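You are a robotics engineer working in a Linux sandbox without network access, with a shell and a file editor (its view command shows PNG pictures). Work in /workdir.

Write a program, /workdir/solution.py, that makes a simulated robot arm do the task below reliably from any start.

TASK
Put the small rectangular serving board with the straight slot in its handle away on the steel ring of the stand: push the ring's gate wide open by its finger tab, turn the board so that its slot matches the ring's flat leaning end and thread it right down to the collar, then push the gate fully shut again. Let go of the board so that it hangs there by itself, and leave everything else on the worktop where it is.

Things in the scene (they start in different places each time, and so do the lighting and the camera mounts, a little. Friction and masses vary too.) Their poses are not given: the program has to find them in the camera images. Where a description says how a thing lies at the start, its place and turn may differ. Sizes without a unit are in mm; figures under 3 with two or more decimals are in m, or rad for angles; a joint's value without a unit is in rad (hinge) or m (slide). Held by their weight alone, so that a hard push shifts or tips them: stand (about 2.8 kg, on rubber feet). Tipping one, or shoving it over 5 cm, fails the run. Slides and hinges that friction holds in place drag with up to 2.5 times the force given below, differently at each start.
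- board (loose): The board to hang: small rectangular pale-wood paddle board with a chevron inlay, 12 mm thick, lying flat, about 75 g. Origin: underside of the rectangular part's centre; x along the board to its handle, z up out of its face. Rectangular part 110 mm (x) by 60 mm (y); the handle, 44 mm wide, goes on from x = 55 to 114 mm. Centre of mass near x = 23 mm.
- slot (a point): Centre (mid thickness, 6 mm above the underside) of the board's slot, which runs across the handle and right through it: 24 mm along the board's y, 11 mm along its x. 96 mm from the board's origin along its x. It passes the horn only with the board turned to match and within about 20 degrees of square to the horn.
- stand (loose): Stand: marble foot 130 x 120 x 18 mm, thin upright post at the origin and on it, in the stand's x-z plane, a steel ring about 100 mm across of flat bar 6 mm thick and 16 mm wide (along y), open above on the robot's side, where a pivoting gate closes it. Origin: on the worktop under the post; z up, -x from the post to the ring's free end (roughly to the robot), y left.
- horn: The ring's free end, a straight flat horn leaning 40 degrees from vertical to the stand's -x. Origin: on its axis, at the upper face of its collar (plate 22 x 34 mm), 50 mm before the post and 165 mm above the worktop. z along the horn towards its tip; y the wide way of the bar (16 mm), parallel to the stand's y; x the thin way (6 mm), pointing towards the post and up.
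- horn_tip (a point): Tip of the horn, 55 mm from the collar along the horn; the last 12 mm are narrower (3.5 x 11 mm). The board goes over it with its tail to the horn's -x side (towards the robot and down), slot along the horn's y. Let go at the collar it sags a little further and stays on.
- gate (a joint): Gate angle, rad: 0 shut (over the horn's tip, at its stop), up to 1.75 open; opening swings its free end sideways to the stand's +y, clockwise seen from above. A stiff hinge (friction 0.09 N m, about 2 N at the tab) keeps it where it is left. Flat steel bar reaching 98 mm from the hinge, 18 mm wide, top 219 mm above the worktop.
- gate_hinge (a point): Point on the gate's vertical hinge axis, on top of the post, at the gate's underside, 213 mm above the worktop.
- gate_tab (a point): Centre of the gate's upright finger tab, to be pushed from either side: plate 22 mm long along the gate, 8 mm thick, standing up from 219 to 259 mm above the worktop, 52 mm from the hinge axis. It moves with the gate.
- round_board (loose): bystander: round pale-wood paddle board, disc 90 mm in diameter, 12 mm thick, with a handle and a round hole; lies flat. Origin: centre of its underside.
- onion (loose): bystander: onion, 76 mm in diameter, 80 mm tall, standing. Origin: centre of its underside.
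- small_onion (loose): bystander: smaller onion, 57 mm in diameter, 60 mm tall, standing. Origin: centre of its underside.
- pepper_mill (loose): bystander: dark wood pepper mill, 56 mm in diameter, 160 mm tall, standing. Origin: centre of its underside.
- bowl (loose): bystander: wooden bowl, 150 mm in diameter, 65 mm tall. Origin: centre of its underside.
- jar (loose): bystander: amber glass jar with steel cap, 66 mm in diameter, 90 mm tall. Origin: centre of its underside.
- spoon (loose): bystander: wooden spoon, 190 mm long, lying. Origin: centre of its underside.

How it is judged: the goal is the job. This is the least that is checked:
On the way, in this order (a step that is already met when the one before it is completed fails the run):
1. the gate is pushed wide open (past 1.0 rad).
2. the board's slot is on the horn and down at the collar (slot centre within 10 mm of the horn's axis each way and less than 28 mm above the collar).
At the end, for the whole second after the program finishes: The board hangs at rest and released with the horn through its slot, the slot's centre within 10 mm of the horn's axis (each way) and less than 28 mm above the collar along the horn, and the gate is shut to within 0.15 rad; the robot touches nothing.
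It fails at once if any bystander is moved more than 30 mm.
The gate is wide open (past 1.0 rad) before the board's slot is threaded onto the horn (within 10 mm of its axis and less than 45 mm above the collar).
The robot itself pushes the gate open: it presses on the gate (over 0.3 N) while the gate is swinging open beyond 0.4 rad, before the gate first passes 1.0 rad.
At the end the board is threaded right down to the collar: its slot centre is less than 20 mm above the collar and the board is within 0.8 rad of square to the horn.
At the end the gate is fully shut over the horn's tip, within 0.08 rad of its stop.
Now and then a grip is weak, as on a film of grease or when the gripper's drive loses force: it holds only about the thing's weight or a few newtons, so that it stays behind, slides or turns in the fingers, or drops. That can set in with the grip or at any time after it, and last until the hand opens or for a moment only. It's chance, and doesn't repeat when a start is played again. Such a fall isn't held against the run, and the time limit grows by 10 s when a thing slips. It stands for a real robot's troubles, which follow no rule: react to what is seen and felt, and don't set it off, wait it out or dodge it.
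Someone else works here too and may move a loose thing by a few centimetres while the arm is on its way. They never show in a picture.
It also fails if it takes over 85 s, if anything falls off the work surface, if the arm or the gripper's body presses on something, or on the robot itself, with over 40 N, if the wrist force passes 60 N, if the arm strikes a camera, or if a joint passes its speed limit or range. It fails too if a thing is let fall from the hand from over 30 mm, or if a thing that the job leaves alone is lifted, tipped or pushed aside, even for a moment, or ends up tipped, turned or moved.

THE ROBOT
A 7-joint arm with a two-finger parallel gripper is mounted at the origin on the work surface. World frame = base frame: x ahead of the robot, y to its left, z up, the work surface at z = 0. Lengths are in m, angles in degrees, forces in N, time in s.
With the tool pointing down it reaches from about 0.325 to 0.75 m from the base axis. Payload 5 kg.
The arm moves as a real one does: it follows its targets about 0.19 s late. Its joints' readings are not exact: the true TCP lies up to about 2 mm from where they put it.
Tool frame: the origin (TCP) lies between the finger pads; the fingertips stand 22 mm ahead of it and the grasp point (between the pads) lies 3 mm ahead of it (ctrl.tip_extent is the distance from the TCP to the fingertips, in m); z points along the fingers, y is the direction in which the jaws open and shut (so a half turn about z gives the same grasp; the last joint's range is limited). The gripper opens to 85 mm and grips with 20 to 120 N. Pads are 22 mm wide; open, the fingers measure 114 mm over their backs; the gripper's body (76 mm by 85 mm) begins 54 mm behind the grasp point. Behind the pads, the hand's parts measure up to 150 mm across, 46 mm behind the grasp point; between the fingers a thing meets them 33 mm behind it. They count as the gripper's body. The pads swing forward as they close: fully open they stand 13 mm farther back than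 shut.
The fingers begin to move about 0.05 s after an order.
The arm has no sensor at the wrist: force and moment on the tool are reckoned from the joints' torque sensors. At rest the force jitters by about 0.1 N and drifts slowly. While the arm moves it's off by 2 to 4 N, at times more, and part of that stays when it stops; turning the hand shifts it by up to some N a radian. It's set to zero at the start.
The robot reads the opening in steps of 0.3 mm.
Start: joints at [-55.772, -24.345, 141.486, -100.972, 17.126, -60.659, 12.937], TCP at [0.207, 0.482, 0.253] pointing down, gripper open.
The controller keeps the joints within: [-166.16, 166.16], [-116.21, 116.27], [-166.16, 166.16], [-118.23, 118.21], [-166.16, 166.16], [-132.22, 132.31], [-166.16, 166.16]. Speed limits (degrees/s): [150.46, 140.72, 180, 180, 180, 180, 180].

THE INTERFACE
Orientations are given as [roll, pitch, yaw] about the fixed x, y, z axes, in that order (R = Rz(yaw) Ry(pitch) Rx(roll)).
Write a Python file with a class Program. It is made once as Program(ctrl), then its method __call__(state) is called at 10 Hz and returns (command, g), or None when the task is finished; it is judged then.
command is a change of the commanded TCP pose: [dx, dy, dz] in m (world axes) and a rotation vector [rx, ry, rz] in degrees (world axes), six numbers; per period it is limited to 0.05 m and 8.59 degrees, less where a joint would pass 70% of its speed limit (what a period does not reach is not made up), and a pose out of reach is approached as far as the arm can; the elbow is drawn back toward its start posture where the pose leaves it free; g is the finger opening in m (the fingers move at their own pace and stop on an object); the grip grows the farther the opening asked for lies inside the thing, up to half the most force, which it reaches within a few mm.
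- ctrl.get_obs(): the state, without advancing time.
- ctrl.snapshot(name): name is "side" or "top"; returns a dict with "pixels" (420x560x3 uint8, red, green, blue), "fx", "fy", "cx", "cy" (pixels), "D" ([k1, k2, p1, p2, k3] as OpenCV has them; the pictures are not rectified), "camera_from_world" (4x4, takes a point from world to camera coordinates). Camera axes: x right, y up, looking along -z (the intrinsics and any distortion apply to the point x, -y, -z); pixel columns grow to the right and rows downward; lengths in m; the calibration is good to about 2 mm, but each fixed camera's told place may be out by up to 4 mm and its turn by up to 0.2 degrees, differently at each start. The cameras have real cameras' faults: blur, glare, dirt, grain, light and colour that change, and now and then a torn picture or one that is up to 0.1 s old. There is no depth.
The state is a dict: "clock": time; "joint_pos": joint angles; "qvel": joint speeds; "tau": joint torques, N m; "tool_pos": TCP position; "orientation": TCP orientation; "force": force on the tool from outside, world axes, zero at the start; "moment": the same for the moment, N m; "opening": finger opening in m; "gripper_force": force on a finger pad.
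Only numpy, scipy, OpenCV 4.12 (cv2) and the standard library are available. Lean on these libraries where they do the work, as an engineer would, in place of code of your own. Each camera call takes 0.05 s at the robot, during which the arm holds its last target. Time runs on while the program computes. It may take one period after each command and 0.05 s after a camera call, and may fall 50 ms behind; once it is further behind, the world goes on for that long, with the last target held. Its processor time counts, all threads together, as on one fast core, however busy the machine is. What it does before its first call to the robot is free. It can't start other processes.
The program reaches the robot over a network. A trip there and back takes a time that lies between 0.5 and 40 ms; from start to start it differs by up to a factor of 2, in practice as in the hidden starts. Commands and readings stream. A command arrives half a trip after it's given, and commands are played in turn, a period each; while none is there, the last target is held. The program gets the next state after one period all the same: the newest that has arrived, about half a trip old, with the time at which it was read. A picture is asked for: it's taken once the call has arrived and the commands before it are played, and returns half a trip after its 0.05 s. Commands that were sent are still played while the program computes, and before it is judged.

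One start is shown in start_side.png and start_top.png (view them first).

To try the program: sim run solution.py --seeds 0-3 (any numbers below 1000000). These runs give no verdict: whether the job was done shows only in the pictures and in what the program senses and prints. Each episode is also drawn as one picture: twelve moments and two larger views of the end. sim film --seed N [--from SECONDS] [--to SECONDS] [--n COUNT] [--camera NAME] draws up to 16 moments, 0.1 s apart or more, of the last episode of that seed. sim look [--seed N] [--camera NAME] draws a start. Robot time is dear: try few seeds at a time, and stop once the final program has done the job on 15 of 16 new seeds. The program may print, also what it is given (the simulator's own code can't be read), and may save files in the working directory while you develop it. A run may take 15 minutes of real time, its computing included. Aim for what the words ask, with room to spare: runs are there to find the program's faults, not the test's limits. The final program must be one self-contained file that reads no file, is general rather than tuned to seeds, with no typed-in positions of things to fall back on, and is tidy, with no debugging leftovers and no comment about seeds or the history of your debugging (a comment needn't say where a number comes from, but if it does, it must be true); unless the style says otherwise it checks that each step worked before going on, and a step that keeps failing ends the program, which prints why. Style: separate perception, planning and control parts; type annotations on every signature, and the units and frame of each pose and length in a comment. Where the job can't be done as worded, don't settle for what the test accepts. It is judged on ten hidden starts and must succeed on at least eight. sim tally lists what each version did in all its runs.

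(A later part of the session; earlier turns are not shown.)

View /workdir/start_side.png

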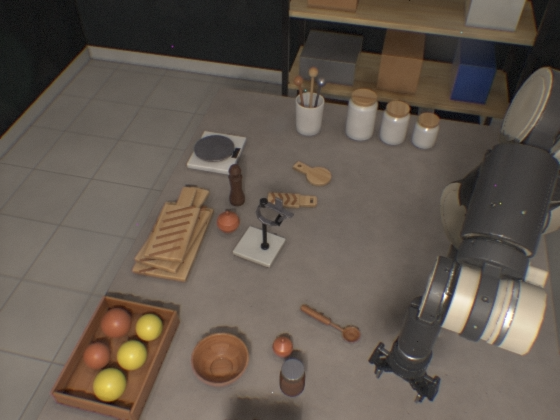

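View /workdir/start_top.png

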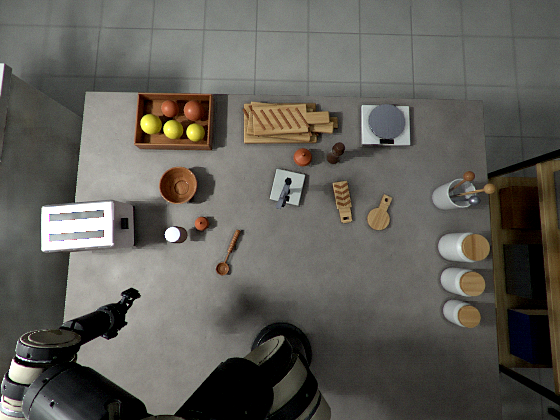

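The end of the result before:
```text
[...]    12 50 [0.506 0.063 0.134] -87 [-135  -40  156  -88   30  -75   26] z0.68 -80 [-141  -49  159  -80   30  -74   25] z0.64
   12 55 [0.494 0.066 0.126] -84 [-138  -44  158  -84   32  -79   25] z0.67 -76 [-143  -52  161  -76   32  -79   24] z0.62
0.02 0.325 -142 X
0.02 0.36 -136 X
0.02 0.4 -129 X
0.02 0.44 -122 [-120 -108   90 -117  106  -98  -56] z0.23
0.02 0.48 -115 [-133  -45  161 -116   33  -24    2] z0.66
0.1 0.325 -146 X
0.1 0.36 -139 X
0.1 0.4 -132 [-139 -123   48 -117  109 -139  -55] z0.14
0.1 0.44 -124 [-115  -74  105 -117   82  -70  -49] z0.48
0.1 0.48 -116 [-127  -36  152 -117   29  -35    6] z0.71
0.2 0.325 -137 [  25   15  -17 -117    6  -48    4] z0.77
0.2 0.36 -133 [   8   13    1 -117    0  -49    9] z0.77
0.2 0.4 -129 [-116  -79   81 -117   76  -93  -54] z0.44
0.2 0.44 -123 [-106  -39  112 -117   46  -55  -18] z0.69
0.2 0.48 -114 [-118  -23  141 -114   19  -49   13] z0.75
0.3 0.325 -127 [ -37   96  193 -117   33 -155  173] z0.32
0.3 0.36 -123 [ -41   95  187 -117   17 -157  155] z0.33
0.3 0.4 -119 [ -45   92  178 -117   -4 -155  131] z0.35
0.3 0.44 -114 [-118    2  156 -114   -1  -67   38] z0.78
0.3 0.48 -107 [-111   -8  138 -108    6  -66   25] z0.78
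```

```bash
cd /workdir/dev; export OMP_NUM_THREADS=1; cat > kin5.py <<'E'
from kin4 import *
def solve(T,q,j3):
    q=q.copy();q[2]=j3;m=[0,1,3,4,5,6]
    for _ in range(40):
        F,J,P=fk(q);e=np.r_[T[:3,3]-F[:3,3],cv2.Rodrigues(T[:3,:3]@F[:3,:3].T)[0].ravel()]
        d=np.linalg.solve(J[:,m].T@J[:,m]+1e-6*np.eye(6),J[:,m].T@e);q[m]+=d*min(1,.3/np.abs(d).max())
    return q,np.linalg.norm(e),P
def trace(T,q,sg):
    n0=None;out=[]
    for k in range(260):
        F,J,P=fk(q);n=np.linalg.svd(J)[2][-1];pull=n@(W*(Q0-q))
        s=sg*np.sign(n[2]) if n0 is None else np.sign(n@n0);n=n*s;n0=n
        if k%8==0:out.append('%s z%.2f pull%+.2f'%(np.round(np.degrees(q)).astype(int),P[2][2],pull*s))
        q=q+.04*n
        for _ in range(2):
            F,J,_=fk(q);q=q+np.linalg.pinv(J)@np.r_[T[:3,3]-F[:3,3],cv2.Rodrigues(T[:3,:3]@F[:3,:3].T)[0].ravel()]
        if (np.abs(q)>LIM)[[0,1,2,4,5]].any():break
    return out
for x,y,a,b,gx in[(.508,.012,-14,35,.01),(.6,.1,0,20,.023)]:
  S=pose((x,y,0),(0,0,np.radians(a)))
  for h in(.062,0):
    T=S@HORN@pose((-.096,0,h))@hand(gx,np.radians(b));q,e,P=solve(T,np.radians([10,20,0,-117,0,-45,20]),0.)
    print(x,b,h,e);print(*trace(T,q,-1)[:8][::-1],*trace(T,q,1)[1:16],sep='\n')
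E
python3 kin5.py
```

```text
0.508 35 0.062 2.0816681711721685e-17
[  56   53  -67 -104   57  -58  -18] z0.62 pull-2.51
[  56   45  -59 -106   47  -52  -10] z0.66 pull-2.26
[  54   38  -51 -108   37  -47   -1] z0.69 pull-2.03
[  51   32  -42 -111   27  -44    9] z0.72 pull-1.87
[  46   26  -33 -114   17  -41   18] z0.74 pull-1.77
[  39   20  -23 -117    8  -40   26] z0.76 pull-1.72
[  30   16  -12 -121    1  -39   32] z0.77 pull-1.67
[  20   12    0 -125   -4  -39   37] z0.78 pull-1.61
[   9    8   13 -129   -7  -39   41] z0.78 pull+1.52
[  -3    5   26 -133   -8  -38   43] z0.78 pull+1.42
[ -14    2   39 -137   -8  -38   45] z0.78 pull+1.31
[ -25   -1   53 -140   -5  -37   45] z0.78 pull+1.17
[ -36   -4   66 -142    0  -36   44] z0.78 pull+1.00
[ -46   -7   79 -143    6  -35   42] z0.78 pull+0.80
[ -56  -12   90 -143   15  -34   36] z0.77 pull+0.56
[ -64  -18   97 -142   25  -34   28] z0.76 pull+0.29
[ -71  -24  101 -140   35  -36   17] z0.75 pull+0.04
[ -77  -31  102 -138   45  -40    5] z0.72 pull-0.17
[ -81  -39  100 -136   55  -45   -6] z0.69 pull-0.37
[ -86  -48   97 -135   63  -53  -16] z0.64 pull-0.57
[ -90  -58   93 -133   69  -62  -25] z0.59 pull-0.79
[ -95  -68   88 -132   74  -73  -32] z0.52 pull-1.03
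[-100  -77   82 -131   78  -84  -38] z0.45 pull-1.28
0.508 35 0 1.4304896245381993e-16
[  48   60  -63 -100   64  -57  -25] z0.57 pull-2.71
[  47   52  -54 -102   54  -50  -17] z0.62 pull-2.41
[  45   46  -46 -104   44  -44   -9] z0.66 pull-2.12
[  42   39  -37 -107   33  -40    0] z0.69 pull-1.87
[  37   34  -29 -111   23  -36    9] z0.71 pull-1.67
[  32   29  -20 -114   13  -34   18] z0.73 pull-1.51
[  25   25  -10 -118    4  -33   27] z0.74 pull-1.40
[  16   21    0 -123   -5  -32   34] z0.75 pull-1.32
[   7   18   11 -127  -12  -31   41] z0.76 pull+1.26
[  -3   16   23 -131  -17  -31   48] z0.77 pull+1.20
[ -13   13   36 -136  -21  -31   53] z0.77 pull+1.12
[ -24   12   49 -139  -24  -31   59] z0.78 pull+1.03
[ -34   10   63 -143  -25  -31   64] z0.78 pull+0.91
[ -44    9   77 -146  -26  -31   69] z0.78 pull+0.77
[ -53    9   91 -149  -26  -31   74] z0.78 pull+0.57
[ -62   11  106 -150  -27  -33   80] z0.78 pull+0.28
[ -69   16  118 -152  -31  -38   89] z0.77 pull-0.16
[ -71   25  126 -152  -35  -47   96] z0.74 pull-0.47
[ -71   37  131 -153  -38  -59  102] z0.70 pull-0.68
[ -70   48  136 -152  -38  -71  106] z0.64 pull-0.91
[ -68   60  141 -152  -38  -84  110] z0.57 pull-1.13
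[ -65   71  146 -152  -37  -97  113] z0.50 pull-1.35
[ -62   82  151 -151  -34 -110  117] z0.42 pull-1.53
0.6 20 0.062 1.0838898772828417e-16
[  59   44  -54 -104   51  -36  -20] z0.66 pull-2.03
[  57   38  -47 -107   40  -31  -10] z0.69 pull-1.72
[  55   34  -40 -109   29  -27    0] z0.71 pull-1.46
[  51   29  -33 -113   17  -24   10] z0.73 pull-1.25
[  47   25  -26 -116    6  -23   20] z0.74 pull-1.10
[  41   21  -18 -120   -5  -21   30] z0.75 pull-1.02
[  34   18  -10 -124  -16  -21   39] z0.76 pull-1.02
[  25   15    0 -128  -24  -21   47] z0.77 pull-1.07
[  15   12   11 -132  -31  -21   54] z0.77 pull+1.13
[   5    9   23 -136  -36  -21   59] z0.78 pull+1.15
[  -6    7   36 -140  -39  -21   64] z0.78 pull+1.14
[ -17    4   49 -144  -40  -21   68] z0.78 pull+1.10
[ -28    2   63 -147  -40  -20   71] z0.78 pull+1.03
[ -39   -1   77 -149  -38  -19   73] z0.78 pull+0.95
[ -49   -5   91 -151  -32  -17   73] z0.78 pull+0.90
[ -56   -9  101 -151  -22  -14   67] z0.78 pull+0.77
[ -61  -13  107 -150  -10  -13   57] z0.77 pull+0.57
[ -64  -17  110 -147    3  -13   45] z0.77 pull+0.40
[ -67  -20  111 -145   16  -14   33] z0.76 pull+0.23
[ -70  -23  111 -142   28  -16   21] z0.75 pull+0.08
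[ -72  -28  111 -139   39  -19    8] z0.74 pull-0.07
[ -75  -32  109 -137   50  -23   -5] z0.72 pull-0.21
[ -78  -38  106 -135   61  -29  -16] z0.69 pull-0.36
0.6 20 0 0.0
[  49   46  -42 -102   49  -29  -19] z0.66 pull-1.87
[  46   41  -35 -105   37  -24  -10] z0.68 pull-1.53
[  43   37  -28 -108   26  -21    0] z0.70 pull-1.21
[  40   34  -22 -112   14  -18   11] z0.71 pull-0.92
[  36   31  -16 -115    2  -16   22] z0.72 pull-0.66
[  32   29  -11 -119  -10  -14   33] z0.73 pull-0.44
[  27   26   -6 -123  -23  -13   44] z0.74 pull-0.28
[  22   24    0 -126  -35  -13   54] z0.75 pull-0.19
[  15   23    6 -130  -46  -13   65] z0.75 pull+0.24
[   7   21   14 -133  -57  -14   74] z0.76 pull+0.46
[  -2   19   24 -136  -65  -16   82] z0.76 pull+0.74
[ -12   18   36 -140  -71  -19   88] z0.76 pull+0.94
[ -22   17   49 -143  -74  -22   93] z0.77 pull+1.04
[ -32   17   64 -146  -75  -25   97] z0.76 pull+1.05
[ -42   19   78 -148  -74  -30  100] z0.76 pull+0.96
[ -49   22   92 -150  -72  -37  102] z0.75 pull+0.73
[ -55   29  105 -151  -70  -47  103] z0.73 pull+0.29
[ -57   39  114 -151  -67  -58  104] z0.69 pull-0.21
[ -58   49  122 -151  -65  -71  104] z0.64 pull-0.63
[ -57   60  128 -151  -64  -84  103] z0.57 pull-0.99
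[ -55   72  134 -151  -62  -97  103] z0.50 pull-1.32
[ -53   82  140 -151  -61 -110  102] z0.42 pull-1.61
[ -49   93  147 -150  -60 -124  101] z0.34 pull-1.87
/workdir/dev/kin5.py:6: RuntimeWarning: divide by zero encountered in scalar divide
  d=np.linalg.solve(J[:,m].T@J[:,m]+1e-6*np.eye(6),J[:,m].T@e);q[m]+=d*min(1,.3/np.abs(d).max())
```

```bash
cd /workdir; python3 - <<'E'
s=open('dev/ex.py').read()
s=s[:s.index('    def run(s)')]+'''    def run(s):
        s.cmd=s.T.copy()
        def hand(gx,b): b=np.radians(b);return pose((gx,0,.002+.011*np.sin(b)))@pose(rv=(0,b,0))@pose((0,0,.0174))@DOWN
        I=lambda r,h,b,gx,phi,x=0,y=0:pose((r,0,0),(0,0,-.1))@HORN@pose((x,y,h),(0,np.radians(phi),0))@pose((-.096,0,0))@hand(gx,b)
        s.tag='up';yield from s.move(pose((.55,.3,.36),(0,0,.3))@DOWN,.4,70,0)
        s.tag='a';yield from s.move(pose((.55,0,.33),(0,0,0))@DOWN,.4,70,0)
        s.tag='b';yield from s.move(I(.56,.062,50,-.03,8),.3);s.pic('56')
        for r in(.53,.51,.49):
            s.tag='r%g'%r;yield from s.move(I(r,.062,50,-.03,8),.03,settle=8);s.pic(s.tag)
        s.tag='x';yield from s.move(I(.49,.062,50,-.03,8,.004),.02,settle=6)
        s.tag='y';yield from s.move(I(.49,.062,50,-.03,8,0,.005),.02,settle=6)
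        s.tag='in';yield from s.move(I(.49,.0,50,-.03,8),.03,settle=6)
        s.tag='c';yield from s.move(pose((.55,-.1,.25),(0,0,0))@DOWN,.3,70,0)
        s.tag='j1';yield from s.move(pose((.56,-.31,.08),(0,0,np.radians(100)))@DOWN,.3,70,8)
        s.tag='j7';yield from s.move(pose((.56,-.31,.08),(0,0,np.radians(175)))@DOWN,.3,70,8)
        s.tag='j7b';yield from s.move(pose((.56,-.31,.08),(0,0,np.radians(190)))@DOWN,.3,70,8)
        s.tag='j1b';yield from s.move(pose((.47,-.25,.08),(0,0,np.radians(20)))@DOWN,.3,80,0)
        s.tag='j1c';yield from s.move(pose((.45,-.25,.05),(0,0,np.radians(-60)))@hand(-.03,50),.3,70,8);s.pic('st')
'''
s=s.replace("np.round(s.st['force'],1))","np.round(s.st['force'],1),np.round(Rot.from_matrix(s.T[:3,:3]@T[:3,:3].T).as_rotvec(degrees=True),2))")
open('dev/ex2.py','w').write(s)
E
sim run dev/ex2.py --seeds 9; cd dev; sed -i "s/in('open','touch','ins','grasp')/in sys.argv/; s/round(st\['opening'\].*/np.round(st['joint_pos'],1))/" show.py; python3 show.py r0.51 r0.49 x y
```

View /workdir/dev/z.png

```text
seed 9: ran (35.08 s)
  peaks (forces smoothed over 0.04 s; joint_speed as a share of its limit): {'wrist_N': 1.14, 'joint_speed': 0.43}; upsets: ['board was moved 22 mm at 18.2 s']
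  printed:
    up 1.7 [-13.5   4.4  -4.7] [-104.  -37.  137.  -67.   24.  -85.   18.] [-2.  -1.5 -0.7] [-0.13 -0.21  1.94]
    a 3.0 [-0.1 26.2  5. ] [-119.  -25.  135.  -87.   19.  -75.   12.] [-0.7 -0.8 -1.1] [ 0.4  -0.18  1.44]
    b 4.9 [0.5 0.5 0.7] [-120.  -28.  144. -116.   30.  -60.   12.] [-1.2 -1.9  0.1] [ 0.08 -0.11  0.01]
    r0.53 7.7 [0.  0.3 0.3] [-110.  -56.  111. -118.   56.  -75.  -25.] [-1.5 -1.8 -1.4] [ 0.03 -0.04 -0.  ]
    r0.51 10.0 [0.  0.4 0.2] [-116.  -85.   89. -118.   71. -101.  -49.] [-1.9 -1.7 -2.1] [ 0.02 -0.03  0.03]
    r0.49 12.3 [-0.   0.4  0.3] [-128. -107.   67. -118.   76. -127.  -66.] [-1.3 -2.  -1.4] [ 0.04 -0.05  0.01]
    x 13.7 [0.1 0.3 0.3] [-128. -106.   66. -117.   76. -127.  -65.] [-3.5 -3.2 -2.8] [ 0.04 -0.06 -0.01]
    y 14.9 [0.  0.2 0.3] [-128. -108.   65. -118.   77. -129.  -65.] [-1.9 -3.  -0.7] [ 0.02 -0.04 -0.01]
    in 18.8 [0.  0.2 0.3] [-128. -112.   70. -113.   87. -127.  -58.] [-2.7 -1.5 -0.9] [ 0.02 -0.04 -0.01]
    c 20.3 [-13.2   6.   -4.9] [-138.  -78.   82.  -86.   78. -100.  -45.] [-2.1 -1.8 -1.4] [ 0.35  0.76 -0.6 ]
    j1 23.4 [0.1 0.3 0.4] [-165.  -60.  141.  -80.   42.  -55. -135.] [-0.5  2.1 -1. ] [ 0.04  0.01 -0.  ]
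    j7 26.0 [ 6.4 35.5 17.7] [-166.  -45.  166.  -93.    2.  -43. -166.] [-3.   2.1 -2. ] [-8.09 -1.79 -6.5 ]
    j7b 27.3 [ 3.  -2.7 11. ] [-166.  -44.  166. -101.   -9.  -32. -166.] [-4.2  3.4 -0.1] [-13.02  -6.91 -12.7 ]
    j1b 30.6 [ 4.5 -2.5 10.5] [-164.  -62.  133.  -84.   54.  -71.  -56.] [-0.9 -3.  -2.3] [ 11.36   9.44 -10.03]
    j1c 33.5 [-20.  130.6  11.1] [-166.  -95.  107.  -79.   95. -122.    3.] [-4.  -3.  -2.9] [ 0.07 -0.89 -8.76]
seed 9 drawn, picture: /workdir/pics/film_16_9.png
1 run
r0.51 7.69 [334.1  19.9 171.4] [-0.4 -0.3 -0.3] [-1.5 -1.8 -1.4] [-109.6  -55.6  110.7 -118.1   56.3  -74.5  -24.9]
r0.51 8.09 [334.1  19.9 171.4] [-1.5 -0.2 -0.2] [-1.4 -1.8 -1.6] [-109.6  -55.6  110.7 -118.1   56.3  -74.6  -24.9]
r0.51 8.19 [334.   20.4 171.5] [-3.  -0.7 -0.4] [-3.2 -1.2 -0.8] [-109.6  -55.7  110.6 -118.1   56.4  -74.7  -25.1]
r0.51 8.29 [333.6  21.1 171.9] [-4.6 -1.5 -0.8] [-1.9 -2.2 -2.2] [-109.7  -56.2  110.1 -118.1   56.9  -75.2  -25.8]
r0.51 8.39 [332.6  21.3 172.2] [-6.  -1.7 -1.1] [-2.8 -1.8 -1.7] [-109.8  -57.5  109.  -118.1   57.8  -76.3  -27.2]
r0.51 8.49 [330.9  20.8 172.1] [-6.8 -1.2 -0.9] [-2.  -2.8 -1.8] [-110.   -59.7  107.3 -118.1   59.1  -77.9  -29.2]
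r0.51 8.59 [328.7  20.4 171.8] [-7.1 -0.7 -0.7] [-1.5 -0.1 -0.9] [-110.3  -62.6  105.3 -118.1   60.8  -80.2  -31.6]
r0.51 8.69 [326.3  20.  171.7] [-7.  -0.4 -0.6] [-0.9 -1.4 -1. ] [-110.8  -65.9  102.9 -118.1   62.6  -82.9  -34.5]
r0.51 8.79 [323.9  19.6 171.6] [-6.6  0.  -0.5] [-1.4 -1.3 -1. ] [-111.4  -69.5  100.2 -118.1   64.5  -86.   -37.4]
r0.51 8.89 [321.4  19.1 171.4] [-5.8  0.6 -0.3] [ 0.2 -1.5 -1.4] [-112.2  -73.2   97.5 -118.2   66.3  -89.2  -40.3]
r0.51 8.99 [319.1  18.5 171.1] [-4.6  1.2  0. ] [-0.4 -1.7 -2.6] [-113.1  -76.8   94.9 -118.2   67.8  -92.5  -43. ]
r0.51 9.09 [317.1  17.9 170.7] [-3.   1.8  0.4] [-2.1 -1.9 -0.4] [-114.   -80.    92.6 -118.2   69.2  -95.4  -45.3]
r0.51 9.19 [315.6  17.3 170.3] [-1.4  2.4  0.8] [-1.6 -1.6  0.2] [-114.7  -82.5   90.7 -118.2   70.1  -97.8  -47.1]
r0.51 9.29 [314.5  16.7 170. ] [-0.4  2.9  1.2] [-1.6 -1.7 -1.2] [-115.3  -84.2   89.5 -118.2   70.7  -99.4  -48.3]
r0.51 9.39 [314.   17.4 170.1] [0.1 2.2 1. ] [-1.5 -2.1 -1.4] [-115.5  -84.8   88.9 -118.2   71.  -100.2  -48.8]
r0.51 9.49 [314.1  19.4 171. ] [0.  0.3 0.1] [-1.2 -3.  -1.6] [-115.6  -84.7   88.8 -118.2   71.2 -100.5  -49.1]
r0.51 9.59 [314.5  20.8 172. ] [-0.4 -1.2 -0.9] [-2.7 -3.1 -1.5] [-115.6  -84.4   88.7 -118.2   71.2 -100.6  -49.2]
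r0.51 9.69 [314.7  21.2 172.3] [-0.5 -1.5 -1.1] [-2.7 -3.1 -1. ] [-115.6  -84.4   88.6 -118.2   71.2 -100.7  -49.2]
r0.51 9.79 [314.5  20.9 172. ] [-0.4 -1.2 -0.9] [-2.8 -2.6 -0.7] [-115.6  -84.5   88.6 -118.2   71.2 -100.7  -49.2]
r0.51 9.89 [314.3  20.4 171.6] [-0.1 -0.8 -0.4] [-1.6 -2.4 -0.4] [-115.6  -84.7   88.6 -118.2   71.2 -100.7  -49.2]
r0.49 9.99 [314.1  20.1 171.3] [-0.4 -0.4 -0.2] [-1.9 -1.7 -2.1] [-115.6  -84.8   88.6 -118.2   71.2 -100.7  -49.2]
r0.49 10.39 [314.2  19.8 171.3] [-1.5 -0.2 -0.2] [-2.3 -2.1 -1.7] [-115.6  -84.8   88.6 -118.2   71.2 -100.7  -49.2]
r0.49 10.49 [314.1  20.5 171.6] [-3.1 -0.8 -0.4] [-2.7 -1.3 -2.3] [-115.7  -84.9   88.5 -118.2   71.3 -100.9  -49.4]
r0.49 10.59 [313.7  21.5 172.1] [-4.8 -1.8 -1. ] [-2.4 -2.1 -1.2] [-115.9  -85.4   87.9 -118.2   71.6 -101.7  -49.9]
r0.49 10.69 [312.8  21.7 172.5] [-6.2 -2.1 -1.3] [-1.7 -1.8 -1.4] [-116.5  -86.8   86.6 -118.2   72.1 -103.3  -51. ]
r0.49 10.79 [311.2  21.  172.3] [-7.  -1.4 -1.1] [-2.1 -2.4 -0.7] [-117.3  -89.    84.8 -118.2   72.7 -105.6  -52.5]
r0.49 10.89 [308.9  20.2 171.9] [-7.3 -0.6 -0.7] [-1.6 -1.4 -1.2] [-118.5  -91.8   82.5 -118.2   73.5 -108.4  -54.3]
r0.49 10.99 [306.5  19.5 171.5] [-7.2  0.1 -0.4] [-1.6 -1.1 -1.2] [-119.9  -94.7   80.  -118.2   74.2 -111.6  -56.2]
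r0.49 11.09 [304.   18.9 171.2] [-6.7  0.7 -0.1] [-2.3 -2.6 -1.1] [-121.4  -97.5   77.3 -118.2   74.8 -114.9  -58.2]
r0.49 11.19 [301.5  18.4 170.9] [-5.8  1.2  0.2] [-1.9 -1.6 -0.2] [-122.9 -100.2   74.6 -118.2   75.4 -118.   -60.1]
r0.49 11.29 [299.1  18.  170.6] [-4.6  1.6  0.5] [-1.7 -2.1 -0. ] [-124.4 -102.5   72.1 -118.2   75.7 -120.8  -61.7]
r0.49 11.39 [297.   17.8 170.4] [-2.9  1.9  0.8] [-1.6 -2.5 -0.7] [-125.7 -104.3   70.  -118.2   76.  -123.2  -63.2]
r0.49 11.49 [295.4  17.6 170.2] [-1.2  2.1  1. ] [-1.5 -2.1 -0.9] [-126.7 -105.7   68.4 -118.2   76.2 -125.   -64.3]
r0.49 11.59 [294.3  17.7 170.1] [-0.2  2.   1. ] [-1.4 -2.7 -1.4] [-127.4 -106.5   67.3 -118.2   76.2 -126.2  -65. ]
r0.49 11.69 [294.1  18.6 170.6] [0.1 1.  0.5] [-2.1 -2.3 -2. ] [-127.7 -106.7   66.9 -118.2   76.3 -126.7  -65.4]
r0.49 11.79 [294.2  19.9 171.4] [-0.1 -0.3 -0.2] [-2.5 -1.9 -1.8] [-127.7 -106.7   66.7 -118.2   76.3 -127.   -65.5]
r0.49 11.89 [294.4  20.6 171.8] [-0.2 -0.9 -0.7] [-2.6 -3.6 -1.7] [-127.7 -106.6   66.6 -118.2   76.3 -127.   -65.6]
r0.49 11.99 [294.4  20.7 171.9] [-0.3 -1.1 -0.8] [-2.2 -3.9 -2.1] [-127.7 -106.6   66.6 -118.2   76.3 -127.1  -65.6]
r0.49 12.09 [294.3  20.7 171.8] [-0.2 -1.  -0.7] [-2.4 -3.8 -1.9] [-127.7 -106.6   66.6 -118.2   76.3 -127.1  -65.6]
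r0.49 12.19 [294.2  20.4 171.5] [-0.  -0.7 -0.4] [-1.6 -2.6 -1. ] [-127.7 -106.7   66.6 -118.2   76.3 -127.1  -65.6]
x 12.29 [294.1  20.1 171.4] [ 0.3 -0.5 -0. ] [-1.3 -2.  -1.4] [-127.8 -106.7   66.6 -118.2   76.3 -127.1  -65.6]
x 12.68 [294.1  19.9 171.4] [ 1.1 -0.4  0.7] [-1.6 -2.4 -0.8] [-127.8 -106.8   66.6 -118.1   76.3 -127.1  -65.6]
x 12.78 [294.2  19.9 171.4] [ 1.9 -0.4  1.4] [-2.2 -2.5 -1.1] [-127.8 -106.8   66.6 -118.1   76.3 -127.1  -65.6]
x 12.88 [294.5  19.7 171.5] [ 2.3 -0.4  1.9] [-1.8 -2.9 -0.8] [-127.8 -106.8   66.5 -118.    76.3 -127.1  -65.5]
x 12.98 [295.2  19.6 172. ] [ 1.9 -0.3  1.7] [-2.6 -2.9 -1.1] [-127.8 -106.7   66.5 -117.9   76.3 -127.1  -65.4]
x 13.08 [296.1  19.6 172.8] [ 1.  -0.3  0.9] [-2.  -2.2 -1.4] [-127.9 -106.5   66.5 -117.7   76.3 -127.1  -65.3]
x 13.18 [296.9  19.7 173.5] [ 0.2 -0.3  0.2] [-2.8 -3.4 -2.2] [-127.9 -106.4   66.4 -117.6   76.3 -127.1  -65.2]
x 13.28 [297.3  19.7 173.8] [-0.2 -0.4 -0.1] [-3.  -3.6 -2.7] [-128.  -106.3   66.4 -117.5   76.3 -127.1  -65.2]
x 13.38 [297.4  19.7 173.9] [-0.2 -0.3 -0.2] [-3.7 -3.5 -2.5] [-128.  -106.3   66.4 -117.5   76.3 -127.1  -65.1]
x 13.48 [297.3  19.7 174. ] [-0.2 -0.3 -0.3] [-3.6 -3.2 -2.7] [-128.  -106.3   66.4 -117.5   76.3 -127.1  -65.1]
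x 13.58 [297.3  19.7 174. ] [-0.1 -0.3 -0.3] [-3.7 -3.2 -2.9] [-128.  -106.3   66.4 -117.5   76.3 -127.1  -65.1]
y 13.68 [297.3  19.7 174. ] [-0.3  0.1 -0.5] [-3.5 -3.2 -2.8] [-128.  -106.3   66.4 -117.5   76.3 -127.1  -65.1]
y 13.78 [297.3  19.6 174. ] [-0.8  1.1 -1. ] [-3.5 -3.4 -2.9] [-128.  -106.3   66.4 -117.4   76.3 -127.1  -65.1]
y 13.88 [297.2  19.8 174. ] [-1.3  2.2 -1.6] [-3.1 -3.  -2.9] [-128.  -106.3   66.4 -117.4   76.3 -127.2  -65.1]
y 13.98 [296.9  20.3 173.9] [-1.6  3.  -2.2] [-2.3 -3.4 -2.1] [-128.  -106.5   66.3 -117.4   76.3 -127.3  -65.1]
y 14.08 [296.5  21.2 173.6] [-1.7  3.1 -2.3] [-2.1 -2.7 -2. ] [-128.  -106.7   66.1 -117.5   76.3 -127.6  -65.2]
y 14.18 [295.9  22.2 172.9] [-1.3  2.4 -1.8] [-1.7 -1.9 -1.9] [-128.  -107.    65.8 -117.6   76.4 -128.   -65.2]
y 14.28 [295.3  23.1 172.1] [-0.7  1.5 -1. ] [-1. -2. -2.] [-128.  -107.4   65.5 -117.6   76.5 -128.4  -65.3]
y 14.38 [294.8  23.8 171.5] [-0.2  0.8 -0.3] [-1.2 -3.1 -1.9] [-128.1 -107.7   65.3 -117.7   76.6 -128.6  -65.4]
y 14.48 [294.6  24.2 171.2] [ 0.   0.4 -0.1] [-0.9 -4.  -1.5] [-128.1 -107.8   65.2 -117.7   76.6 -128.8  -65.4]
y 14.58 [294.6  24.6 171.3] [ 0.   0.  -0.1] [-1.4 -2.9 -0.9] [-128.1 -107.8   65.1 -117.7   76.7 -128.9  -65.4]
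y 14.68 [294.6  24.7 171.3] [ 0.  -0.1 -0.2] [-1.4 -3.6 -0.9] [-128.1 -107.8   65.1 -117.7   76.7 -128.9  -65.4]
y 14.78 [294.6  24.8 171.4] [-0.  -0.2 -0.3] [-1.8 -3.2 -0.7] [-128.1 -107.8   65.1 -117.8   76.7 -128.9  -65.4]
```

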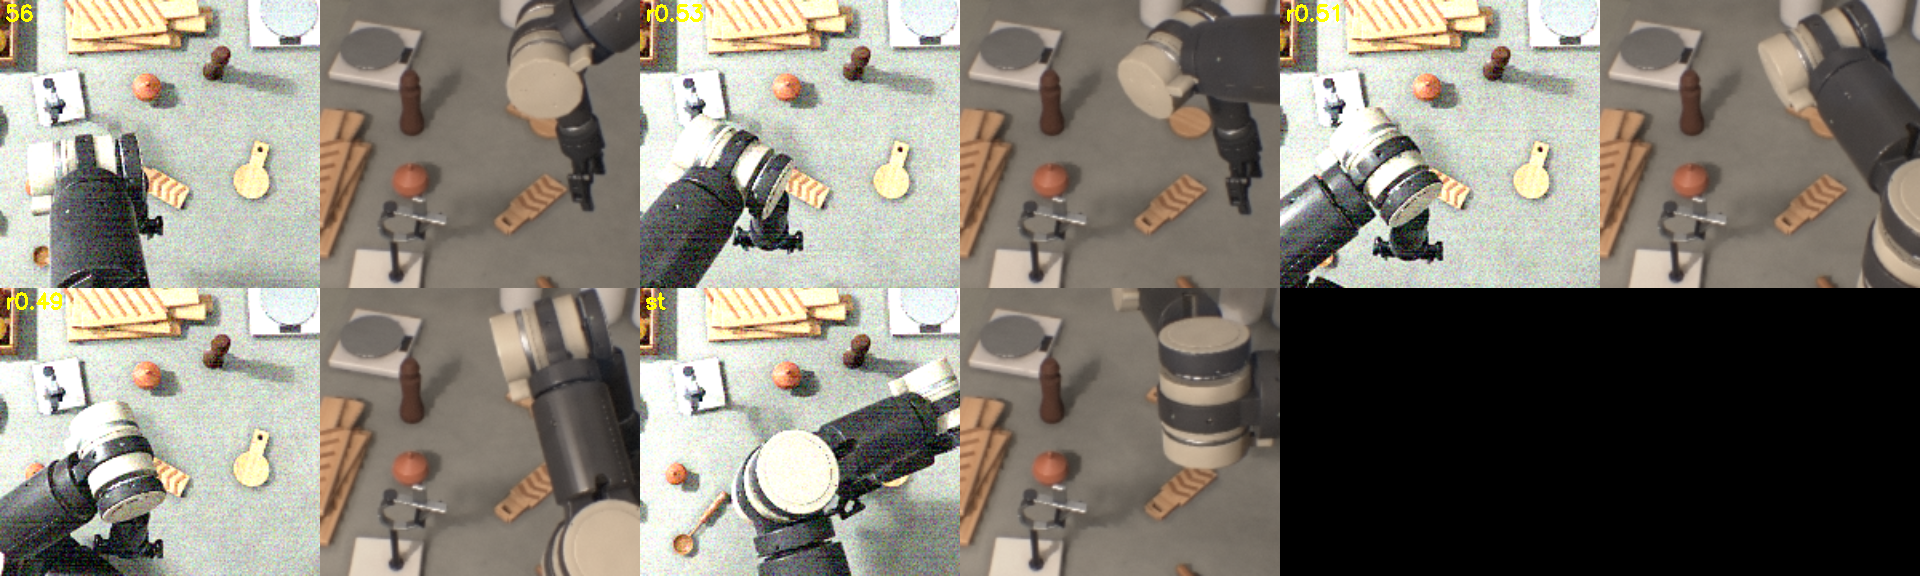

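```bash
cd /workdir/dev; python3 - <<'E'
import pickle,numpy as np
np.set_printoptions(linewidth=200,suppress=True,precision=3)
for f,tags in(('ex0.pkl',('touch','ins')),('ex.pkl',('in','x','y'))):
  log,_=pickle.load(open(f,'rb'))
  for t in tags:
    a=np.array([np.r_[l[1]['force'],l[1]['moment']] for l in log if l[0]==t])[:26];print(t,a.std(0),np.ptp(a,axis=0))
for l in log:
  if l[0]=='in':print(l[1]['force'],l[1]['moment'],l[1]['tau'])
E
sim tally
```

```text
touch [0.489 0.483 0.515 0.082 0.08  0.023] [2.202 1.884 2.044 0.323 0.326 0.089]
ins [0.735 0.396 0.65  0.058 0.09  0.043] [3.708 1.819 2.373 0.256 0.393 0.184]
in [0.734 0.687 0.496 0.045 0.045 0.048] [2.491 2.639 2.145 0.159 0.18  0.181]
x [0.831 0.506 0.783 0.043 0.083 0.081] [2.487 1.578 2.132 0.136 0.23  0.254]
y [0.891 0.581 0.742 0.066 0.081 0.072] [2.609 2.064 2.239 0.185 0.221 0.233]
[-1.931 -3.034 -0.735] [ 0.082 -0.36   0.297] [ -5.874 101.524 -19.226  -4.228  -0.422  -2.532   0.156]
[-1.988 -3.106 -0.688] [ 0.097 -0.348  0.29 ] [ -5.831 101.334 -19.232  -4.184  -0.415  -2.525   0.155]
[-1.915 -2.554 -0.853] [ 0.047 -0.351  0.266] [ -6.212  98.764 -18.686  -3.709  -0.347  -2.493   0.214]
[-1.394 -2.916 -0.422] [ 0.101 -0.301  0.255] [ -6.998  91.402 -16.561  -2.001  -0.33   -2.531   0.417]
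[-1.898 -2.567 -1.379] [ 0.02  -0.39   0.265] [ -7.615  83.489 -12.169   2.005  -0.35   -2.56    0.421]
[-2.591 -2.455 -1.273] [ 0.023 -0.414  0.3  ] [-7.161 83.189 -9.669  3.989 -0.281 -2.504  0.505]
[-2.247 -3.129 -0.702] [ 0.097 -0.364  0.316] [ -6.667  86.941 -11.489   2.835  -0.297  -2.567   0.517]
[-1.769 -2.276 -0.98 ] [ 0.023 -0.364  0.236] [ -6.801  90.054 -11.689   2.774  -0.328  -2.436   0.4  ]
[-1.444 -2.154 -0.983] [ 0.031 -0.335  0.205] [ -6.825  90.343 -11.286   2.644  -0.335  -2.273   0.355]
[-3.046 -0.49  -0.707] [-0.048 -0.412  0.228] [ -7.47   88.933 -11.131   2.841  -0.161  -1.691   0.394]
[-2.431 -1.357 -0.686] [-0.007 -0.392  0.241] [ -7.153  87.98  -11.377   2.643  -0.211  -1.275   0.402]
[-2.663 -1.426  0.293] [ 0.073 -0.348  0.258] [ -7.075  87.825 -11.4     2.478  -0.108  -0.34    0.454]
[-3.583 -2.265 -0.67 ] [ 0.048 -0.436  0.359] [ -6.826  88.878 -11.494   2.534  -0.206   0.748   0.542]
[-3.885 -1.355 -0.232] [ 0.031 -0.447  0.335] [ -7.117  89.532 -11.511   2.452  -0.085   0.936   0.53 ]
[-3.381 -1.568 -0.301] [ 0.035 -0.403  0.315] [ -6.986  89.875 -11.604   2.165  -0.131   0.917   0.485]
[-2.488 -2.184 -0.158] [ 0.079 -0.372  0.294] [ -6.679  89.875 -11.827   1.824  -0.197   0.779   0.473]
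[-3.756 -0.982 -0.985] [-0.046 -0.481  0.305] [ -7.132  90.126 -11.843   1.892  -0.179   0.945   0.477]
[-2.782 -3.073 -1.851] [ 0.027 -0.454  0.349] [ -6.372  90.559 -12.211   1.529  -0.391   0.489   0.541]
[-3.294 -2.062 -0.077] [ 0.093 -0.392  0.326] [ -6.691  90.324 -12.104   1.391  -0.171   0.881   0.526]
[-3.642 -2.623 -0.732] [ 0.076 -0.44   0.386] [ -6.567  90.793 -12.324   1.279  -0.25    0.714   0.582]
[-1.49  -2.264 -1.336] [ 0.011 -0.349  0.216] [ -6.473  91.052 -12.555   0.726  -0.414   0.644   0.381]
[-3.19  -2.978 -1.256] [ 0.06  -0.446  0.375] [ -6.421  91.209 -12.669   0.855  -0.285   0.6     0.571]
[-3.198 -2.103 -0.667] [ 0.038 -0.43   0.333] [ -6.709  91.192 -12.687   0.666  -0.244   0.8     0.501]
[-2.599 -1.688 -1.615] [-0.058 -0.418  0.269] [ -6.693  91.493 -12.903   0.412  -0.366   0.701   0.398]
[-2.745 -1.567 -0.46 ] [ 0.018 -0.397  0.275] [ -6.318  91.264 -12.931   0.262  -0.237   0.874   0.427]
[-2.084 -2.186 -0.108] [ 0.095 -0.319  0.246] [ -5.333  91.276 -13.123  -0.019  -0.283   0.785   0.454]
[-2.631 -1.098  1.109] [ 0.105 -0.304  0.24 ] [ -4.658  91.043 -13.071  -0.104  -0.113   1.093   0.411]
[-3.298 -2.232  0.499] [ 0.127 -0.367  0.345] [ -2.931  91.303 -13.341  -0.093  -0.182   0.861   0.554]
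[-2.086 -1.946  0.323] [ 0.109 -0.315  0.244] [ -1.177  91.334 -13.461  -0.457  -0.267   0.859   0.428]
[-3.342 -1.874  1.085] [ 0.151 -0.348  0.331] [  0.789  91.263 -13.507  -0.331  -0.122   0.99    0.539]
[-3.29  -1.709 -1.072] [-0.008 -0.45   0.316] [  3.092  91.877 -13.814  -0.439  -0.335   0.741   0.482]
[-3.164 -0.971  0.457] [ 0.061 -0.363  0.291] [  5.446  91.485 -13.737  -0.557  -0.19    1.006   0.474]
[-2.613 -2.237 -0.203] [ 0.078 -0.362  0.29 ] [  8.527  91.73  -13.989  -0.773  -0.275   0.753   0.495]
[-2.552 -1.364  0.045] [ 0.047 -0.36   0.257] [  8.418  91.736 -14.031  -0.822  -0.299   0.874   0.436]
[-2.914 -1.679  0.035] [ 0.082 -0.37   0.275] [  7.391  91.742 -14.     -0.816  -0.255   0.849   0.468]
[-2.962 -1.893 -0.545] [ 0.053 -0.398  0.297] [  6.998  91.395 -13.869  -0.682  -0.288   0.75    0.461]
[-2.864 -1.671 -0.854] [ 0.016 -0.412  0.289] [  7.142  90.828 -13.651  -0.611  -0.301   0.757   0.442]
[-2.749 -1.629 -0.704] [ 0.009 -0.411  0.279] [  7.435  90.348 -13.618  -0.626  -0.288   0.787   0.452]
[-2.763 -1.653 -0.965] [-0.002 -0.396  0.283] [  7.436  90.003 -13.649  -0.651  -0.295   0.781   0.444]
version 1, dev/grab.py: 2 runs, on seeds 0-1; peak wrist force 0 N, highest fall 0 mm, largest shift of a thing to be left alone 0 mm
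version 2, dev/grab.py: 12 runs, on seeds 0-11; peak wrist force 0 N, highest fall 0 mm, largest shift of a thing to be left alone 0 mm
version 3, dev/ex.py: 1 runs, on seeds 0; peak wrist force 40 N, highest fall 74 mm, largest shift of a thing to be left alone 0 mm
version 4, dev/ex2.py: 1 runs, on seeds 9; peak wrist force 1 N, highest fall 0 mm, largest shift of a thing to be left alone 0 mm
The program as it stands hasn't run.
```

```bash
cd /workdir; cat > solution.py <<'E'
"""Hang the slotted serving board on the stand's ring and shut the gate over it.

Conventions: lengths in m and angles in rad unless a comment says otherwise (shapes
are written in mm). A pose is a 4x4 matrix, given in the world frame unless a comment
names another. Object frames are those of the task description.

The arm cannot fold tightly enough to hold its hand square to the horn, so the board is
carried by its tail with the hand leaning over its handle. Where that grasp is out of
reach or obstructed, the board is first laid down somewhere better.
"""
from __future__ import annotations

from dataclasses import dataclass
from typing import Any, Callable, Generator, Sequence

import cv2
import numpy as np
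from scipy import ndimage
from scipy.spatial.transform import Rotation

Array = np.ndarray
Outline = Sequence[tuple[float, float]]  # counter-clockwise corners, mm
Steps = Generator[Array, None, Any]  # yields one command per control period


class TaskError(Exception):
    """A step failed for good; the message says why."""


class BoardLost(Exception):
    """The board has left the fingers."""


# ----------------------------------------------------------------------------- geometry

def pose(x: float = 0, y: float = 0, z: float = 0, pitch: float = 0, yaw: float = 0) -> Array:
    """Translation (m) and rotation Rz(yaw) Ry(pitch), in the parent frame."""
    cp, sp, cy, sy = np.cos(pitch), np.sin(pitch), np.cos(yaw), np.sin(yaw)
    return np.array([[cy * cp, -sy, cy * sp, x], [sy * cp, cy, sy * sp, y], [-sp, 0, cp, z], [0, 0, 0, 1]])


def transform(frame: Array, points: Array) -> Array:
    """Points (..., 3) of `frame`, expressed in its parent."""
    return points @ frame[:3, :3].T + frame[:3, 3]


def yaw_of(frame: Array) -> float:
    """Heading of the frame's x axis."""
    return float(np.arctan2(frame[1, 0], frame[0, 0]))


def wrap(angle: Any) -> Any:
    return (angle + np.pi) % (2 * np.pi) - np.pi


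def pose_error(target: Array, actual: Array) -> Array:
    """Translation (m) and rotation vector (rad) from `actual` to `target`, world axes."""
    turn = Rotation.from_matrix(target[..., :3, :3] @ np.swapaxes(actual[..., :3, :3], -1, -2))
    return np.concatenate([target[..., :3, 3] - actual[..., :3, 3], turn.as_rotvec()], -1)


def rectangle(x0: float, x1: float, half_width: float) -> Outline:
    return [(x0, -half_width), (x1, -half_width), (x1, half_width), (x0, half_width)]


def disc(radius: float, x: float = 0) -> Outline:
    return [(x + radius * np.cos(a), radius * np.sin(a)) for a in np.arange(12) * np.pi / 6]


def corners(outline: Outline, z: float) -> Array:
    """An outline (mm) at height z (mm) as 3D points in m."""
    return np.column_stack([outline, np.full(len(outline), z)]) / 1000


inv = np.linalg.inv
POINT_DOWN = np.diag([1.0, -1.0, -1.0, 1.0])  # tool frame in a frame whose z points up

HORN = pose(-0.050, 0, 0.165, pitch=np.radians(-40))  # in the stand frame
HORN_LENGTH = 0.055  # collar to tip, along the horn's z
HORN_SHOULDER = 0.043  # where the narrow tip begins, along the horn's z
TAB_RADIUS = 0.063  # hinge axis to the tab's outer edge
TAB_HALF_THICKNESS = 0.004
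GATE_TOP = 0.219  # above the worktop

SLOT = pose(0.096, 0, 0.006)  # in the board frame
BOARD_WIDTH = 0.060
BOARD_THICKNESS = 0.012
BOARD_END = 0.114  # handle's end, along the board's x
BOARD_CENTRE = 0.023  # centre of mass, along the board's x
BOARD_OUTLINE = [(-55, -30), (55, -30), (55, -22), (109, -22), (114, -15),
                 (114, 15), (109, 22), (55, 22), (55, 30), (-55, 30)]
SLOT_OUTLINE = rectangle(90.5, 101.5, 12)
CHEVRONS = [[(x - 12, -27), (x - 2, -27), (x + 11, -1), (x + 11, 1), (x - 2, 27), (x - 12, 27), (x + 1, 0)]
            for x in (-37, -13, 11, 35)]

PAD_HALF_WIDTH = 0.011
TIP_AHEAD_ON_BOARD = 0.0174  # TCP to the fingertips with the jaws at the board's width
TIP_AHEAD_ON_TAB = 0.0208  # the same with the jaws at GATE_GAP


# --------------------------------------------------------------------------- perception

class View:
    """A camera's picture (median of a few, which drops torn ones) and its projection."""

    def __init__(self, shots: list[dict], blur: float, bias: Array) -> None:
        """`blur` in pixels; `bias` (m, world) is added to the camera's told place."""
        self.image = np.median([s["pixels"] for s in shots], axis=0).astype(np.float32)
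        self.camera = shots[-1]
        self.blur = blur
        self.from_world = self.camera["camera_from_world"] @ pose(*-bias)
        self.eye = inv(self.from_world)[:3, 3]

    def project(self, points: Array) -> Array:
        """World points (..., 3) to pixels (..., 2)."""
        c = self.camera
        p = transform(self.from_world, points)
        x, y = -p[..., 0] / p[..., 2], p[..., 1] / p[..., 2]
        k1, k2, p1, p2, k3 = c["D"]
        r2 = x * x + y * y
        radial = 1 + r2 * (k1 + r2 * (k2 + r2 * k3))
        return np.stack([c["fx"] * (x * radial + 2 * p1 * x * y + p2 * (r2 + 2 * x * x)) + c["cx"],
                         c["fy"] * (y * radial + p1 * (r2 + 2 * y * y) + 2 * p2 * x * y) + c["cy"]], -1)

    def sample(self, channel: Array, points: Array) -> Array:
        """Values of a picture-sized array at a grid of world points (rows, columns, 3)."""
        return cv2.remap(channel, self.project(points).astype(np.float32), None, cv2.INTER_LINEAR,
                         borderMode=cv2.BORDER_REPLICATE)

    def brightness(self) -> Array:
        return np.log(self.image.min(axis=2) + 10)

    def warmth(self) -> Array:
        """How much redder than the worktop each pixel is: about 0 on it, over 0.2 on wood."""
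        ratio = np.log((self.image[..., 0] + 10) / (self.image[..., 2] + 10))
        return ratio - np.median(self.sample(ratio, plane_grid(REACH_CENTRE, REACH_SPAN, 0, 0.02)))

    def silhouette(self, *parts: tuple[Mesh, Array]) -> Array:
        """Mask of the pixels that meshes at the given poses cover, with a pixel to spare."""
        mask = np.zeros(self.image.shape[:2], np.uint8)
        for mesh, frame in parts:
            mesh.draw(mask, self.project(transform(frame, mesh.points)))
        return cv2.dilate(mask, np.ones((3, 3), np.uint8)) > 0


class Mesh:
    """Flat faces in drawing order; faces with the same name share one colour."""

    def __init__(self) -> None:
        self.points = np.zeros((0, 3))  # m, object frame
        self.faces: list[tuple[slice, int]] = []
        self.names = ["background"]

    def add_face(self, name: str, points: Array) -> None:
        if name not in self.names:
            self.names.append(name)
        first = len(self.points)
        self.faces.append((slice(first, first + len(points)), self.names.index(name)))
        self.points = np.vstack([self.points, points])

    def add_prism(self, name: str, outline: Outline, z0: float, z1: float,
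                  frame: Array = np.eye(4), smooth: bool = False) -> None:
        """`outline` drawn out from z0 to z1 (mm) in `frame`, a pose in the object frame."""
        low, high = transform(frame, corners(outline, z0)), transform(frame, corners(outline, z1))
        for i in range(len(low)):
            self.add_face(f"{name} side {0 if smooth else i}", np.array([low[i - 1], low[i], high[i], high[i - 1]]))
        self.add_face(f"{name} bottom", low[::-1])
        self.add_face(f"{name} top", high)

    def draw(self, canvas: Array, pixels: Array) -> None:
        """Paint the colour index of each face that is turned to the camera."""
        fixed = np.round(pixels * 16).astype(np.int32)
        for span, label in self.faces:
            if cv2.contourArea(fixed[span], oriented=True) < 0:
                cv2.fillPoly(canvas, [fixed[span]], label, shift=4)


def board_mesh() -> Mesh:
    mesh = Mesh()
    mesh.add_prism("wood", BOARD_OUTLINE, 0, 12)
    mesh.add_face("slot", corners(SLOT_OUTLINE, 12))
    for chevron in CHEVRONS:
        mesh.add_face("inlay", corners(chevron, 12))
    return mesh


def stand_mesh(gate_angle: float) -> Mesh:
    """The stand; sizes that the task does not give were measured in the pictures."""
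    mesh = Mesh()
    mesh.add_prism("foot", rectangle(-44.5, 84, 59), 2, 18)
    mesh.add_prism("flange", disc(14.4), 18, 25.5, smooth=True)
    mesh.add_prism("post", disc(6.2), 25.5, 138, smooth=True)
    ring = np.array([(-48, 162.5), (-41, 148.5), (-26, 141.5), (2, 141.5),
                     (18, 155), (20.5, 174), (14, 196), (2.5, 208)])  # (x, z) of the bar's bends, mm
    for i in np.argsort(ring[1:, 1] + ring[:-1, 1]):
        run = ring[i + 1] - ring[i]
        mesh.add_prism(f"ring {i}", rectangle(-3, 3, 8), -1, np.linalg.norm(run) + 1,
                       pose(ring[i, 0] / 1000, 0, ring[i, 1] / 1000, pitch=np.arctan2(*run)))
    mesh.add_prism("collar", rectangle(-10, 10, 16), -4.5, 0, HORN, smooth=True)
    mesh.add_prism("horn", rectangle(-3, 3, 8), 0, 43, HORN)
    mesh.add_prism("horn", rectangle(-1.75, 1.75, 5.5), 43, 55, HORN)
    mesh.add_prism("boss", disc(8.4), 206, 213, smooth=True)
    mesh.add_prism("gate", rectangle(-98, 0, 9), 213, 219, pose(yaw=-gate_angle))
    mesh.add_prism("cap", disc(11), 215, 226, smooth=True)
    mesh.add_prism("tab", rectangle(-63, -41, 4), 219, 259, pose(yaw=-gate_angle))
    return mesh


def hand_mesh() -> Mesh:
    """A generous envelope of the hand and wrist in the tool frame, to mask what they hide."""
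    mesh = Mesh()
    for side in (-1, 1):
        mesh.add_prism("finger", rectangle(-13, 13, 11), -30, 19, pose(y=side * 0.040))
    mesh.add_prism("links", rectangle(-20, 20, 68), -85, -22)
    mesh.add_prism("body", disc(44), -290, -50)
    mesh.add_prism("wrist", disc(110), -420, -280)
    return mesh


REACH_CENTRE = np.array([0.55, 0.0])  # middle of the part of the worktop that is searched, m, world
REACH_SPAN = np.array([0.35, 0.52])  # its half size, m
GRID = 0.004  # cell of the coarse searches, m
TEMPLATE_CELLS = 27  # half size of their templates


def plane_grid(centre: Array, span: Array, z: float, cell: float) -> Array:
    """World points (rows along y, columns along x, 3) within `span` of `centre` at height z."""
    x, y = np.meshgrid(*(np.arange(c - s, c + s, cell) for c, s in zip(centre, span)))
    return np.stack([x, y, np.full_like(x, z)], -1)


def template(shapes: Sequence[tuple[Outline, float]], yaw: float) -> Array:
    """Outlines filled with their values and turned by `yaw`, on the coarse grid."""
    fine, size = 4, 2 * TEMPLATE_CELLS + 1
    canvas = np.zeros((size * fine, size * fine), np.float32)
    for outline, value in shapes:
        cells = transform(pose(yaw=yaw), corners(outline, 0))[:, :2] / GRID + TEMPLATE_CELLS
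        cv2.fillPoly(canvas, [np.round(((cells + 0.5) * fine - 0.5) * 16).astype(np.int32)], value, shift=4)
    return cv2.GaussianBlur(cv2.resize(canvas, (size, size), interpolation=cv2.INTER_AREA), (0, 0), 0.7)


def search_plane(view: View, channel: Array, z: float, templates: dict[float, Array],
                 centre: Array, span: Array) -> tuple[Array, float]:
    """Best match of a flat pattern at height z: its pose on the worktop and its correlation."""
    grid = plane_grid(centre, span + TEMPLATE_CELLS * GRID, z, GRID)
    picture = view.sample(channel.astype(np.float32), grid)
    matches = []
    for yaw, pattern in templates.items():
        _, score, _, (column, row) = cv2.minMaxLoc(cv2.matchTemplate(picture, pattern, cv2.TM_CCOEFF_NORMED))
        matches.append((score, *grid[row + TEMPLATE_CELLS, column + TEMPLATE_CELLS, :2], yaw))
    score, x, y, yaw = max(matches)
    return pose(x, y, yaw=yaw), score


class Patch:
    """Part of a picture, explained as a mesh with one free colour per face on a smooth background."""

    FINE = 5  # supersampling

    def __init__(self, view: View, mesh: Mesh, frame: Array, hidden: Array) -> None:
        self.view, self.mesh = view, mesh
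        pixels = view.project(transform(frame, mesh.points))
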